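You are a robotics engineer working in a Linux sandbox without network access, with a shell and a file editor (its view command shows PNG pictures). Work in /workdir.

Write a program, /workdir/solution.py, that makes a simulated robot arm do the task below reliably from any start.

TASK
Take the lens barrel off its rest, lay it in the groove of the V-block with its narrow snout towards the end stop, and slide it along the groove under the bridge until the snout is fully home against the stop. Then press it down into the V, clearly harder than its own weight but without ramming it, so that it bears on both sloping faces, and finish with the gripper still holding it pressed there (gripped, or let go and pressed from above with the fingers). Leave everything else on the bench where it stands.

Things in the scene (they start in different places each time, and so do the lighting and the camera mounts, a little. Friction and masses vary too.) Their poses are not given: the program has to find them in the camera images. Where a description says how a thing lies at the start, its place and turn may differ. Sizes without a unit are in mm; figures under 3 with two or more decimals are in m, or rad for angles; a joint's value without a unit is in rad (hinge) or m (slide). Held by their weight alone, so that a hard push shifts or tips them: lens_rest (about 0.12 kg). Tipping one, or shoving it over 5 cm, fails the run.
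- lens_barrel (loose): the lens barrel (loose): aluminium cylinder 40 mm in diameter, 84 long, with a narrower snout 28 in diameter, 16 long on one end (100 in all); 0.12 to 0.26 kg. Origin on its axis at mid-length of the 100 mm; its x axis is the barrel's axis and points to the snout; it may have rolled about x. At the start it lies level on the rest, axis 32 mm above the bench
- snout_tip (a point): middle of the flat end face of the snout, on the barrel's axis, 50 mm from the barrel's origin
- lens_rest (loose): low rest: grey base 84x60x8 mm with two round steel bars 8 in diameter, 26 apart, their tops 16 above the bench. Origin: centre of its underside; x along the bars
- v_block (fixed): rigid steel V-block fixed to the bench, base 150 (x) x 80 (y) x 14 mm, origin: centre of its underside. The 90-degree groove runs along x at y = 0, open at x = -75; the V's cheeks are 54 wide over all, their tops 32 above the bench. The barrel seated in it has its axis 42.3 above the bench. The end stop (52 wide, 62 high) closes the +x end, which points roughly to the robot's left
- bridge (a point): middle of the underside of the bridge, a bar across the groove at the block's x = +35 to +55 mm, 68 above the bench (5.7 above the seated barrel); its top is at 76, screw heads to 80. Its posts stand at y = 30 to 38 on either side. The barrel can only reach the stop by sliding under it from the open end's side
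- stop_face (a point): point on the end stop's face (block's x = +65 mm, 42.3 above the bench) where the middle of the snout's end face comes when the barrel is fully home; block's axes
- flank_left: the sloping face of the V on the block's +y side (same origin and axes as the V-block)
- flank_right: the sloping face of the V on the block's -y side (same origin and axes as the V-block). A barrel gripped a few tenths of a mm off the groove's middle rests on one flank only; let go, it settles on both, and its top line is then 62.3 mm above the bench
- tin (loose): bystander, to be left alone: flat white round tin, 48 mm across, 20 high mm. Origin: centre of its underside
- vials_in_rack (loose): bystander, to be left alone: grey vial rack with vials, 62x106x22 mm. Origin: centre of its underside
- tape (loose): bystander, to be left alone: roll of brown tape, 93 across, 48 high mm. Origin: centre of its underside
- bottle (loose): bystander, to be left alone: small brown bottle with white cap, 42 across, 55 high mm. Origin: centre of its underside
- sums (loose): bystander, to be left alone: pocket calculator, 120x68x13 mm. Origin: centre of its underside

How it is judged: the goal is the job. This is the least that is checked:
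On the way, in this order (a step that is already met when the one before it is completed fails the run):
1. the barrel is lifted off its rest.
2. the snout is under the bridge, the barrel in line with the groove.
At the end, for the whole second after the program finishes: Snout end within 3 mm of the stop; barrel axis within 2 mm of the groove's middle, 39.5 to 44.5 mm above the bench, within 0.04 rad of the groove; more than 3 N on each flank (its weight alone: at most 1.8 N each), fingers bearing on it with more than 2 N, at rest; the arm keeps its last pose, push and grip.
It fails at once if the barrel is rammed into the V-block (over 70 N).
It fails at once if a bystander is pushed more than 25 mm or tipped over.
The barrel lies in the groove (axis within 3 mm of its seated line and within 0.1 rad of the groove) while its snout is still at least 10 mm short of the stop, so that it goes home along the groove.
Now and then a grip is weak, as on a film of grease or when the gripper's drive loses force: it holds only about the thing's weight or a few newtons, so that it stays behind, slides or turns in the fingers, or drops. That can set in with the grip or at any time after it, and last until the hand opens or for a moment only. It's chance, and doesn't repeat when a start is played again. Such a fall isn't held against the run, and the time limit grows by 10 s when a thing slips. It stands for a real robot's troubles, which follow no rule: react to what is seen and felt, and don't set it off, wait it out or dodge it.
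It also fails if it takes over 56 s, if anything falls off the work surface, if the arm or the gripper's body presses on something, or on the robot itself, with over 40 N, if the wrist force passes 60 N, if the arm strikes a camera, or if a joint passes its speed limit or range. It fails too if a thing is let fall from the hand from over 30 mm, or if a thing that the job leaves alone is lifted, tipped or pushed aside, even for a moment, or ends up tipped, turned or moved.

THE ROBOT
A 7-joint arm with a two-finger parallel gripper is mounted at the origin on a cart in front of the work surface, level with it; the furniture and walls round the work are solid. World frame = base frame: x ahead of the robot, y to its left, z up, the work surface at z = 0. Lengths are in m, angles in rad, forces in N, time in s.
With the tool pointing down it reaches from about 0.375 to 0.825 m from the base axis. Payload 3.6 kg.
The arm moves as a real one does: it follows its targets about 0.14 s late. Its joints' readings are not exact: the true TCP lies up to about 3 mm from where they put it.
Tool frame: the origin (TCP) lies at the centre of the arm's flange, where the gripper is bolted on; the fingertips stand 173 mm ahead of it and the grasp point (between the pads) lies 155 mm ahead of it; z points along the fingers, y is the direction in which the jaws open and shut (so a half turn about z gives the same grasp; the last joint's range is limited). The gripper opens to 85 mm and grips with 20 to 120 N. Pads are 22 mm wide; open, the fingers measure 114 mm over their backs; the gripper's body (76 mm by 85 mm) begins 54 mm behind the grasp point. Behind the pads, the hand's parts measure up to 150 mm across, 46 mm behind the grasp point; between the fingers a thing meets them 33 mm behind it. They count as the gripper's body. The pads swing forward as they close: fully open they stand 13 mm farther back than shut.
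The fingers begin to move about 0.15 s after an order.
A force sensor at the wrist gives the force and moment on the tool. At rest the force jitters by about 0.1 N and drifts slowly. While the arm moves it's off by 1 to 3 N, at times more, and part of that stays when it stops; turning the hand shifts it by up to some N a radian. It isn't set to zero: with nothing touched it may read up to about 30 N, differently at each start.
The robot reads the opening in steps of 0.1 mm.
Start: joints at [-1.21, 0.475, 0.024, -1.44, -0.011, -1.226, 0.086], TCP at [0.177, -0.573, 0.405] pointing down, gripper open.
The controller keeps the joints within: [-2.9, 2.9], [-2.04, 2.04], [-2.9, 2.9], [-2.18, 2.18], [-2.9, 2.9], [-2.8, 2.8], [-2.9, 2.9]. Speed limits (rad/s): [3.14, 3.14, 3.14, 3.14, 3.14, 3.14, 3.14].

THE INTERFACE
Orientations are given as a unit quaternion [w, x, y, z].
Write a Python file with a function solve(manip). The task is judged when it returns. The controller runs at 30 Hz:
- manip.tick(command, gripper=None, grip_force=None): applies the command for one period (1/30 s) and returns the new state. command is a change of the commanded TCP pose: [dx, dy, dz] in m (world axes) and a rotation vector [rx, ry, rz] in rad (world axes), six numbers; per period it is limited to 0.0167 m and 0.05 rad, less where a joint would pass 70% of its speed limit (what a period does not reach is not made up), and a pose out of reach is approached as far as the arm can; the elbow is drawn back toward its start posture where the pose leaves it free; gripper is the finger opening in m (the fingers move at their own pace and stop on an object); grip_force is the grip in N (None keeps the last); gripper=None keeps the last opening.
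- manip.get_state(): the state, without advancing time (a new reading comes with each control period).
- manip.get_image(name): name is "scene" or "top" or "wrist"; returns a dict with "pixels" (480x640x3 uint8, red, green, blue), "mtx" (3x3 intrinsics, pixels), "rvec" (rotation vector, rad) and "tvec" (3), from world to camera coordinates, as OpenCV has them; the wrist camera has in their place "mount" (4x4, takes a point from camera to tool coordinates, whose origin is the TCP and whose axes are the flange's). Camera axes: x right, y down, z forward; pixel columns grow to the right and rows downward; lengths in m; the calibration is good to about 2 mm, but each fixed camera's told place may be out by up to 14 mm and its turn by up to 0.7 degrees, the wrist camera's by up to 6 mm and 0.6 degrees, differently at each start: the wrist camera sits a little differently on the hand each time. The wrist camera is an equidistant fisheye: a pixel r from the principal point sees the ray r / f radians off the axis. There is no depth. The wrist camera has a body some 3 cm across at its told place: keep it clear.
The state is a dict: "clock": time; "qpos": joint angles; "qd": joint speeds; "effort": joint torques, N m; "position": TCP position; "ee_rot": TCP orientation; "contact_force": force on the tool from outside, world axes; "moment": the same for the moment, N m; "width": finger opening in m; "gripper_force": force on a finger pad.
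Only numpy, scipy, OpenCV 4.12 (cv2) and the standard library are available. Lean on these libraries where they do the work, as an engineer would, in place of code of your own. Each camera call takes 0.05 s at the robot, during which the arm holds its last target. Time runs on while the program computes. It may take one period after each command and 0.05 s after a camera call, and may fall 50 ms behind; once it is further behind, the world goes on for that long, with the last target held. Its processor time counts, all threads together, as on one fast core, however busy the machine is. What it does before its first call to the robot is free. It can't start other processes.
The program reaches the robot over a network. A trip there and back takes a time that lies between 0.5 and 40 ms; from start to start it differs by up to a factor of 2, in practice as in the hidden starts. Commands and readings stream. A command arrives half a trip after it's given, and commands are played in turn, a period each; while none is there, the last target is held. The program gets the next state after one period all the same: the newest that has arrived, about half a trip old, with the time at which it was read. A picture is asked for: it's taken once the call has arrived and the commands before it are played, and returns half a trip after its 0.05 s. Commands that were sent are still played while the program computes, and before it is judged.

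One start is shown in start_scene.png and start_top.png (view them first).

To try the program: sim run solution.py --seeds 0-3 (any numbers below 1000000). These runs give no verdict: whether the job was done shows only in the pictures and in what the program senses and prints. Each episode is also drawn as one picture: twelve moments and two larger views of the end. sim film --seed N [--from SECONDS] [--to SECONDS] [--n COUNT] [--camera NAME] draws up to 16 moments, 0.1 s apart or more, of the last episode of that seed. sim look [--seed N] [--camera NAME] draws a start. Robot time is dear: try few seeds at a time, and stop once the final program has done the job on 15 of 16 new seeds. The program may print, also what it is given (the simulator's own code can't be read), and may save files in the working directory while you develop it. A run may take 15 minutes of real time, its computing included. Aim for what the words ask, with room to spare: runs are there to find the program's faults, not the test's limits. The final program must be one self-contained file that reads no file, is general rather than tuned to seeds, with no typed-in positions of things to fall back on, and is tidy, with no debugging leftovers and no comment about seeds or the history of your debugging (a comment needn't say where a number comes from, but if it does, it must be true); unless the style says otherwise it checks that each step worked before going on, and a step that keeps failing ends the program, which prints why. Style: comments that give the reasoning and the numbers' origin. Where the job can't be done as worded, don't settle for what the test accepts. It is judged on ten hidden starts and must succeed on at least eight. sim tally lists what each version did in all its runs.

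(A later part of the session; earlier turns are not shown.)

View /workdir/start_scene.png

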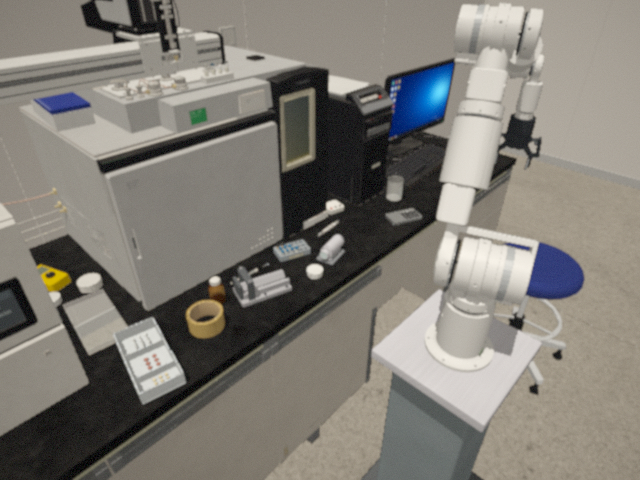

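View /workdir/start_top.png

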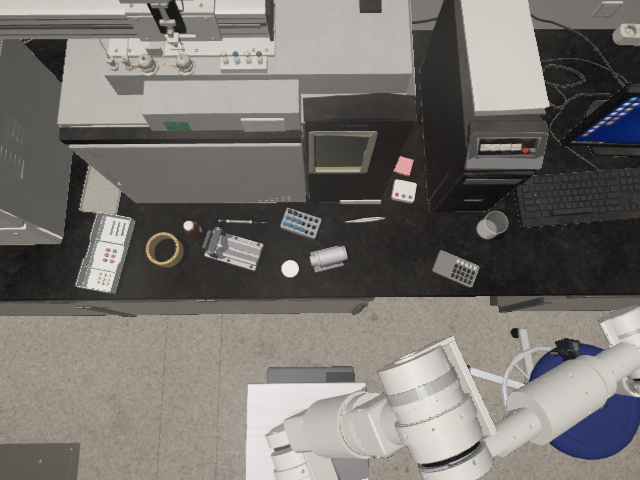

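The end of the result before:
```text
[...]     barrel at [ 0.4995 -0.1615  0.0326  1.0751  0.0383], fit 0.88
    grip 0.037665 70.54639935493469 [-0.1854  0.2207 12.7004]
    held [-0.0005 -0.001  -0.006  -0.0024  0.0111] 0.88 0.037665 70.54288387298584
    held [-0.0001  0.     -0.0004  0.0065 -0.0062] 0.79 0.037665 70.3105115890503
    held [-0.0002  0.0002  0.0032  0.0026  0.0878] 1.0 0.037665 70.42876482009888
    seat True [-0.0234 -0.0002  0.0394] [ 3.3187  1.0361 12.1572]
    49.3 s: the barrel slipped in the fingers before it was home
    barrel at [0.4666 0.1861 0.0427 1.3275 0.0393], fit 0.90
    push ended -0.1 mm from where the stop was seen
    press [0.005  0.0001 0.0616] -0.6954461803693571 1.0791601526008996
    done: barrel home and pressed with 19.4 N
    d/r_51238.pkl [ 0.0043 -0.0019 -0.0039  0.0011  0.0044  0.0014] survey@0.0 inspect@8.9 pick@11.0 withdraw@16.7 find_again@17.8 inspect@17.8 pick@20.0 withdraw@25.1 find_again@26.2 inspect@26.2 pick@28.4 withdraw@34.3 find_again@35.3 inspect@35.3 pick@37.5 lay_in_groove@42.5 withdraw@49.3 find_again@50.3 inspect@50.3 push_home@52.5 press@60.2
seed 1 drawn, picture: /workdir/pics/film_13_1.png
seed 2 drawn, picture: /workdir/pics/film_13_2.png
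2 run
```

```bash
cd /workdir; cat > show.py <<'E'
import pickle,sys,cv2,numpy as np
log,ims,b,me,mark=pickle.load(open(sys.argv[1],'rb'))
sel=[i for i in ims if float(sys.argv[2])<=i[2]['clock']<=float(sys.argv[3])]
o=[]
for n,i,s in sel:
    p=i['pixels'][...,::-1].copy();cv2.putText(p,'%.1f'%s['clock'],(10,30),0,1,(0,255,0),2);o.append(p)
while len(o)%3:o.append(o[0]*0)
cv2.imwrite(sys.argv[4] if len(sys.argv)>4 else 'm.png',np.vstack([np.hstack(o[i:i+3]) for i in range(0,len(o),3)]))
E
cat > lg.py <<'E'
import pickle,sys,numpy as np
from scipy.spatial.transform import Rotation as R
np.set_printoptions(precision=1,suppress=True,linewidth=200,floatmode='fixed')
log,ims,b,me,mark=pickle.load(open(sys.argv[1],'rb'))
B=R.from_euler('z',b[2]).inv();c=np.zeros(3)
for i,(u,k,s) in enumerate(log):
    if float(sys.argv[2])<=s['clock']<=float(sys.argv[3]):
        c+=u[:3];r=R.from_quat(s['ee_rot'],scalar_first=True)
        if i%int(sys.argv[4])==0: print('%.2f'%s['clock'],B.apply(c)*1e3,B.apply(s['position']+r.apply([0,0,.173])-[b[0],b[1],0])*1e3,B.apply(s['contact_force']),'%.1f %.0f'%(s['width']*1e3,s['gripper_force']))
E
python3 show.py d/r_48212.pkl 9 37; python3 show.py d/r_51238.pkl 22 25 m2.png; python3 lg.py d/r_48212.pkl 9.8 14.5 4;echo; python3 lg.py d/r_48212.pkl 20.5 23 2; echo;python3 lg.py d/r_48212.pkl 32.2 34.4 2; echo; python3 lg.py d/r_51238.pkl 62 66 2
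```

View /workdir/m.png

View /workdir/m2.png

```text
10.01 [ 0.2 -0.0 -2.0] [416.8 -51.1 105.4] [-5.4  2.1 -5.1] 58.0 0
10.14 [  1.7  -0.0 -15.9] [416.8 -50.6 103.4] [-6.1  1.9 -4.2] 58.0 0
10.28 [  3.5  -0.1 -33.3] [418.6 -53.8  92.4] [-6.5  1.8 -4.3] 58.0 0
10.41 [  4.3  -0.1 -41.0] [420.3 -52.0  75.7] [-5.7  2.0 -5.6] 58.0 0
10.54 [  4.3  -0.1 -41.0] [421.0 -51.4  66.4] [-5.6  2.3 -5.8] 58.0 0
10.68 [  4.3  -0.2 -41.1] [421.1 -51.2  64.7] [-5.5  2.1 -5.2] 58.0 0
10.81 [  4.1  -1.0 -41.3] [421.0 -50.1  64.0] [-5.3  2.2 -5.2] 58.0 0
10.94 [  4.0  -2.0 -41.1] [420.7 -49.4  63.5] [-5.3  2.0 -4.8] 58.0 0
11.07 [  4.0  -2.8 -41.0] [420.8 -51.6  63.9] [-5.4  2.1 -4.8] 58.0 0
11.21 [  4.0  -2.9 -41.0] [420.8 -53.3  64.2] [-5.6  2.1 -4.8] 58.0 0
11.34 [  4.0  -2.9 -41.2] [420.9 -54.0  64.3] [-5.5  2.2 -5.3] 58.0 0
11.47 [  4.0  -2.9 -43.4] [420.9 -54.3  64.1] [-5.8  2.1 -5.2] 58.0 0
11.61 [  4.0  -2.9 -47.4] [420.9 -54.5  62.2] [-5.4  2.5 -5.1] 58.0 0
11.74 [  4.0  -2.9 -52.9] [421.0 -55.3  58.8] [-5.8  1.9 -4.9] 58.0 0
11.88 [  4.0  -2.9 -59.3] [421.1 -56.7  54.2] [-5.5  2.2 -4.5] 58.0 0
12.01 [  4.0  -2.9 -65.9] [421.1 -56.2  47.7] [-6.4  1.6 -5.1] 58.0 0
12.14 [  4.0  -2.9 -71.9] [421.0 -55.4  40.9] [-5.1  1.9 -5.3] 58.0 0
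12.28 [  4.0  -2.9 -76.7] [421.0 -54.9  34.7] [-5.3  2.0 -5.3] 58.0 0
12.41 [  4.0  -2.9 -79.9] [420.9 -54.7  29.6] [-5.6  2.4 -4.7] 58.0 0
12.54 [  4.0  -2.9 -81.0] [420.9 -54.6  26.2] [-5.3  2.3 -4.9] 58.0 0
12.68 [  4.0  -2.9 -81.0] [420.9 -54.4  24.7] [-5.2  1.8 -4.6] 58.0 0
12.81 [  4.0  -2.9 -81.0] [420.8 -53.8  24.3] [-5.1  2.1 -4.9] 58.0 0
12.94 [  3.9  -2.7 -81.1] [420.8 -53.3  24.0] [-5.4  1.9 -4.9] 58.0 0
13.07 [  3.9  -2.6 -81.1] [420.7 -52.7  23.8] [-5.1  2.1 -4.9] 58.0 0
13.21 [  3.9  -2.6 -81.1] [420.8 -53.3  24.0] [-5.4  2.1 -4.5] 58.0 0
13.34 [  3.9  -2.6 -81.1] [420.8 -53.7  24.2] [-5.2  1.8 -4.9] 55.6 0
13.47 [  3.9  -2.6 -81.1] [420.8 -53.5  24.6] [-5.1  4.4  0.1] 37.7 70
13.61 [  3.9  -2.6 -81.1] [420.8 -53.5  24.7] [-5.2  2.4 -1.1] 37.7 70
13.97 [  3.9  -2.6 -79.6] [420.8 -53.5  24.7] [-5.0  3.8  0.6] 37.7 70
14.10 [  3.9  -2.6 -74.3] [420.8 -53.5  24.8] [-5.1  2.0 -7.3] 37.7 70
14.23 [  3.9  -2.6 -68.5] [420.7 -52.5  27.7] [-5.6  2.3 -6.9] 37.7 70
14.37 [  3.9  -2.6 -66.1] [420.7 -53.3  34.1] [-5.4  2.3 -7.0] 37.7 70
14.50 [  3.9  -2.6 -66.1] [420.8 -53.7  38.0] [-4.9  2.2 -7.7] 37.7 70

20.52 [-0.0 -0.0 -1.3] [-39.0   0.2  52.9] [-5.6  3.1 -6.9] 37.7 70
20.59 [-0.0 -0.0 -4.0] [-39.0   0.3  51.0] [-6.2  3.5 -7.0] 37.7 70
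20.66 [-0.0  0.0 -6.3] [-39.0   0.4  48.6] [-6.1  3.6 -7.2] 37.7 70
20.73 [-0.0  0.0 -8.2] [-39.0   0.5  46.1] [-6.0  3.5 -7.1] 37.7 70
20.79 [-0.0  0.0 -9.7] [-39.0   0.6  43.7] [-5.4  3.4 -6.9] 37.7 70
20.86 [ -0.0   0.0 -10.8] [-39.1   0.6  41.8] [-6.0  3.5 -7.6] 37.7 70
20.93 [ -0.0   0.0 -11.6] [-39.1   0.7  40.2] [-5.9  3.4 -7.4] 37.7 70
20.99 [  0.0   0.0 -12.1] [-39.2   0.7  38.9] [-5.7  3.1 -7.6] 37.7 70
21.06 [  0.0   0.0 -12.5] [-39.2   0.7  38.0] [-5.7  3.4 -7.1] 37.7 70
21.12 [  0.0   0.0 -12.9] [-39.3   0.7  37.4] [-5.6  3.3 -7.3] 37.7 70
21.19 [  0.0  -0.0 -13.3] [-39.4   0.8  36.9] [-5.7  3.1 -7.4] 37.7 70
21.26 [  0.0  -0.0 -13.7] [-39.4   0.8  36.5] [-5.7  3.2 -7.4] 37.7 70
21.32 [  0.0  -0.0 -14.1] [-39.4   0.7  36.1] [-5.7  3.2 -7.3] 37.7 70
21.39 [ -0.0  -0.0 -14.5] [-39.2   0.6  35.7] [-5.7  3.4 -7.2] 37.7 70
21.46 [ -0.0  -0.0 -14.9] [-39.1   0.5  35.3] [-5.4  3.4 -7.0] 37.7 70
21.52 [ -0.0  -0.0 -15.3] [-39.1   0.4  34.9] [-5.6  3.3 -7.1] 37.7 70
21.59 [ -0.0  -0.0 -15.7] [-39.1   0.4  34.7] [-5.4  2.9 -3.8] 37.7 71
21.66 [ -0.0  -0.0 -16.1] [-39.0   0.4  34.7] [-5.3  3.1 -1.3] 37.7 71
21.73 [ -0.0  -0.0 -16.5] [-39.1   0.4  34.6] [-4.8  4.4  2.7] 37.7 71
21.79 [ -0.0  -0.0 -16.9] [-39.1   0.4  34.6] [-3.4  4.4  5.3] 37.7 72
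21.86 [ -0.0   0.0 -17.3] [-39.1   0.4  34.6] [-2.6  5.5  8.1] 37.7 72
21.93 [  0.0   0.1 -16.6] [-39.1   0.3  34.5] [-2.2  6.3 10.2] 37.7 72
21.99 [  0.0   0.2 -16.2] [-39.1   0.3  34.5] [-2.0  6.5 11.2] 37.7 72
22.06 [  0.0   0.3 -15.7] [-39.1   0.3  34.5] [-1.7  6.5 10.8] 37.7 72
22.12 [  0.0   0.4 -15.3] [-39.1   0.4  34.5] [-1.9  6.4 10.8] 37.7 72
22.19 [  0.0   0.5 -14.9] [-39.1   0.4  34.5] [-2.0  5.9 10.9] 37.7 72
22.26 [  0.0   0.5 -14.4] [-39.1   0.4  34.5] [-1.9  5.6 10.7] 37.7 72
22.32 [  0.0   0.6 -14.0] [-39.1   0.4  34.5] [-2.1  5.6 10.2] 37.7 72
22.39 [  0.0   0.6 -14.0] [-39.1   0.4  34.5] [-3.4  4.7  9.7] 37.7 72
22.46 [  0.0   0.6 -14.0] [-39.1   0.4  34.5] [-4.0  4.2  9.1] 37.7 72
22.52 [  0.0   0.6 -14.0] [-39.0   0.4  34.1] [-6.4  3.7 -3.3] 40.1 2
22.59 [  0.0   0.6 -14.0] [-38.9   0.6  34.0] [-5.5  3.3 -3.4] 49.1 0
22.66 [  0.0   0.6 -14.0] [-38.7   0.7  33.8] [-5.6  3.3 -4.9] 50.0 0
22.73 [  0.0   0.6 -14.0] [-38.7   0.7  33.7] [-5.6  3.0 -5.6] 50.0 0
22.79 [  0.0   0.6 -11.9] [-38.7   0.7  33.8] [-5.8  3.1 -5.0] 50.0 0
22.86 [ 0.0  0.6 -5.8] [-38.4   0.9  33.9] [-5.5  2.9 -4.4] 50.0 0
22.93 [0.0 0.6 3.4] [-37.9   1.5  35.0] [-5.6  2.9 -5.6] 50.0 0
22.99 [ 0.0  0.6 14.8] [-36.9   2.8  39.4] [-5.6  2.7 -5.8] 50.0 0

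32.22 [ 0.2 -0.0  0.0] [-46.3  -0.8  42.5] [-10.7   1.9  -5.3] 0.0 3
32.28 [ 0.6 -0.0  0.0] [-46.3  -0.7  42.6] [-11.8   1.7  -5.5] 0.0 3
32.35 [ 1.0 -0.0  0.0] [-46.3  -0.6  42.7] [-12.7   1.9  -5.4] 0.0 4
32.42 [ 1.4 -0.0  0.0] [-46.3  -0.5  42.9] [-13.5   1.9  -5.5] 0.0 4
32.48 [ 1.8 -0.0  0.0] [-46.3  -0.4  43.0] [-14.1   1.8  -5.6] 0.0 4
32.55 [ 2.2 -0.0  0.0] [-46.3  -0.2  43.1] [-14.5   1.6  -5.3] 0.0 4
32.62 [ 2.6 -0.0  0.0] [-46.3  -0.1  43.3] [-14.8   1.3  -5.4] 0.0 5
32.68 [ 3.0 -0.0  0.0] [-46.3   0.1  43.4] [-15.3   0.9  -5.1] 0.0 5
32.75 [ 3.4 -0.0  0.0] [-46.3   0.3  43.6] [-15.7   0.9  -4.7] 0.0 5
32.82 [ 3.8 -0.0  0.0] [-46.3   0.4  43.7] [-15.7   0.1  -4.6] 0.0 5
32.88 [ 4.2 -0.0  0.0] [-46.3   0.6  43.9] [-16.2  -0.0  -4.3] 0.0 5
32.95 [ 4.6 -0.0  0.0] [-46.3   0.8  44.1] [-16.5  -0.2  -4.0] 0.0 5
33.02 [ 5.0 -0.0  0.0] [-46.3   0.9  44.2] [-17.9   0.0  -4.2] 0.0 6
33.08 [ 3.7 -0.0  0.0] [-46.3   1.0  44.3] [-18.6   0.1  -4.5] 0.0 6
33.15 [ 1.1 -0.0  0.0] [-46.3   1.1  44.3] [-18.1  -0.0  -3.9] 0.0 6
33.22 [-1.5 -0.0  0.0] [-46.3   1.1  44.3] [-17.9  -0.1  -4.1] 0.0 6
33.28 [-1.9 -0.0  0.5] [-46.4   1.2  44.6] [-14.3   1.7  -6.0] 0.0 4
33.35 [-1.9 -0.0  4.4] [-46.5   1.3  45.1] [-11.5   3.2  -6.4] 0.0 3
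33.42 [-1.9 -0.0 11.1] [-46.4   0.4  45.8] [-11.8   2.7  -6.8] 0.0 3
33.48 [-1.9 -0.0 18.9] [-46.4   1.1  46.8] [-13.2   3.0  -7.6] 0.0 4
33.55 [-1.9 -0.0 25.6] [-46.4   1.7  51.0] [-11.6   3.4  -7.0] 0.0 3
33.62 [-1.9 -0.0 29.5] [-46.2   1.6  57.4] [-10.9   3.1  -5.7] 0.0 3
33.68 [-1.9 -0.0 30.0] [-45.1   1.0  63.3] [-8.4  3.0 -4.7] 0.0 1
33.75 [ 0.1 -0.0 29.9] [-44.0  -0.2  67.7] [-7.1  3.3 -5.4] 0.0 1
33.82 [ 5.7 -0.0 29.7] [-43.5  -0.6  69.7] [-6.7  2.9 -5.6] 0.0 0
33.88 [14.1 -0.0 29.4] [-43.2  -1.0  71.3] [-8.5  3.4 -5.5] 0.0 1
33.95 [24.0 -0.0 29.0] [-42.1  -0.9  72.8] [-16.4   1.3  -3.8] 0.0 6
34.02 [33.9 -0.0 28.6] [-40.9   1.1  74.7] [-28.8   3.7   0.6] -0.0 12
34.08 [42.3 -0.0 28.3] [-39.0   0.1  78.1] [-36.3   2.3   6.4] -0.0 16
34.15 [ 5.9  0.1 35.8] [-36.6  -0.6  81.5] [-49.3   3.6  14.2] -0.0 24
34.22 [ 5.9  0.1 35.8] [-35.4  -0.9  83.5] [-39.3   2.7  16.3] -0.0 20
34.28 [ 5.9  0.1 35.8] [-35.4   0.1  83.9] [-33.4   2.5  11.4] -0.0 16
34.35 [ 5.9  0.1 35.8] [-35.3   0.7  84.3] [-32.1   3.0   9.2] 6.8 15

62.04 [ 0.0  0.0 -0.3] [ 5.1 -0.1 70.0] [ -3.5   1.1 -17.1] 0.0 0
62.11 [ 0.0  0.0 -1.3] [ 5.1 -0.1 70.0] [ -3.4   1.0 -16.9] 0.0 0
62.17 [ 0.0  0.0 -2.3] [ 5.2 -0.1 70.0] [ -3.4   1.1 -16.9] 0.0 0
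62.24 [ 0.0  0.0 -3.3] [ 5.3 -0.2 70.0] [ -3.4   1.2 -17.0] 0.0 0
62.31 [ 0.0  0.0 -4.3] [ 5.8 -0.7 69.5] [ -3.5   1.3 -16.9] 0.0 0
62.38 [ 0.0  0.0 -5.2] [ 6.0 -0.9 68.5] [ -3.3   1.1 -17.0] 0.0 0
62.44 [ 0.0  0.0 -5.9] [ 5.7 -0.6 67.3] [ -3.5   1.2 -17.1] 0.0 0
62.51 [ 0.0  0.0 -6.3] [ 5.5 -0.4 66.1] [ -3.4   1.0 -17.2] 0.0 0
62.58 [ 0.0  0.0 -6.7] [ 5.3 -0.2 65.2] [ -3.3   1.3 -16.7] 0.0 0
62.64 [ 0.0  0.0 -7.1] [ 5.2 -0.1 64.5] [ -3.3   1.4 -17.1] 0.0 0
62.71 [ 0.0  0.0 -7.5] [ 5.1 -0.1 64.0] [ -3.6   1.2 -17.0] 0.0 0
62.77 [ 0.0  0.0 -7.9] [ 5.1  0.0 63.5] [ -3.5   1.1 -17.0] 0.0 0
62.84 [ 0.0  0.0 -8.3] [ 5.0  0.0 63.0] [ -3.4   1.0 -17.0] 0.0 0
62.91 [ 0.0  0.0 -8.7] [ 5.0  0.1 62.6] [ -3.5   1.1 -17.0] 0.0 0
62.98 [ 0.0  0.0 -9.1] [ 5.0  0.1 62.1] [ -3.1   1.3 -16.8] 0.0 0
63.04 [ 0.0  0.0 -9.5] [ 5.0  0.1 61.9] [ -3.0   1.3 -13.8] 0.0 1
63.11 [ 0.0  0.0 -9.9] [ 5.0  0.1 61.8] [ -3.2   1.4 -10.3] 0.0 3
63.17 [ 0.0  0.0 -9.2] [ 5.0  0.1 61.8] [-3.1  1.5 -7.9] 0.0 5
63.24 [ 0.0  0.0 -9.4] [ 5.0  0.1 61.8] [-3.2  1.2 -8.2] 0.0 4
63.31 [ 0.0  0.0 -9.7] [ 5.0  0.1 61.8] [-3.3  1.2 -8.4] 0.0 4
63.38 [ 0.0  0.0 -9.9] [ 5.0  0.1 61.8] [-2.9  1.2 -8.1] 0.0 4
63.44 [  0.0   0.0 -10.2] [ 5.0  0.1 61.8] [-3.4  1.4 -8.0] 0.0 4
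63.51 [  0.0   0.0 -10.4] [ 5.0  0.1 61.7] [-3.3  1.1 -6.7] 0.0 5
63.58 [  0.0   0.0 -10.6] [ 5.0  0.1 61.7] [-3.6  1.6 -4.0] 0.0 6
63.64 [  0.0   0.0 -10.6] [ 5.0  0.1 61.7] [-4.0  2.0 -2.2] 0.0 7
63.71 [  0.0   0.1 -10.7] [ 5.0  0.1 61.7] [-4.4  2.6 -1.2] 0.0 8
63.77 [  0.0   0.1 -10.7] [ 5.0  0.1 61.6] [-4.2  3.0 -0.6] 0.0 8
63.84 [  0.0   0.2 -10.7] [ 5.0  0.1 61.6] [-4.1  2.7  0.7] 0.0 9
63.91 [  0.0   0.2 -10.6] [ 5.0  0.1 61.6] [-4.4  2.6  0.9] 0.0 9
63.98 [  0.0   0.3 -10.6] [ 5.0  0.1 61.6] [-4.2  2.7  1.5] 0.0 9
64.04 [  0.0   0.3 -10.5] [ 5.0  0.1 61.6] [-4.3  2.6  1.5] 0.0 9
64.11 [  0.0   0.4 -10.4] [ 5.0  0.1 61.6] [-4.2  2.4  1.7] 0.0 9
64.17 [  0.0   0.4 -10.3] [ 5.0  0.1 61.6] [-4.3  2.5  1.9] 0.0 9
64.24 [  0.0   0.4 -10.2] [ 5.0  0.1 61.6] [-4.2  2.6  2.0] 0.0 9
64.31 [  0.0   0.5 -10.1] [ 5.0  0.1 61.6] [-4.2  2.3  2.0] 0.0 9
64.38 [ -0.0   0.5 -10.0] [ 5.0  0.1 61.6] [-4.3  2.4  2.1] 0.0 10
64.44 [ 0.0  0.6 -9.9] [ 5.0  0.1 61.6] [-4.1  2.4  2.0] 0.0 10
64.51 [ 0.0  0.6 -9.8] [ 5.0  0.1 61.6] [-4.0  1.9  2.3] 0.0 10
64.58 [ 0.0  0.6 -9.7] [ 5.0  0.1 61.6] [-4.2  2.4  2.4] 0.0 10
64.64 [ 0.0  0.7 -9.6] [ 5.0  0.1 61.6] [-4.0  2.1  2.4] 0.0 10
64.71 [ 0.0  0.7 -9.6] [ 5.0  0.1 61.6] [-4.1  2.3  2.4] 0.0 10
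64.78 [ 0.0  0.7 -9.6] [ 5.0  0.1 61.6] [-4.1  2.5  2.6] 0.0 10
64.84 [ 0.0  0.7 -9.6] [ 5.0  0.1 61.6] [-4.0  2.1  2.5] 0.0 10
64.91 [ 0.0  0.7 -9.6] [ 5.0  0.1 61.6] [-4.3  2.2  2.7] 0.0 10
64.97 [ 0.0  0.7 -9.6] [ 5.0  0.1 61.6] [-4.5  2.5  2.8] 0.0 10
65.04 [ 0.0  0.7 -9.6] [ 5.0  0.1 61.6] [-4.1  2.6  2.7] 0.0 10
```

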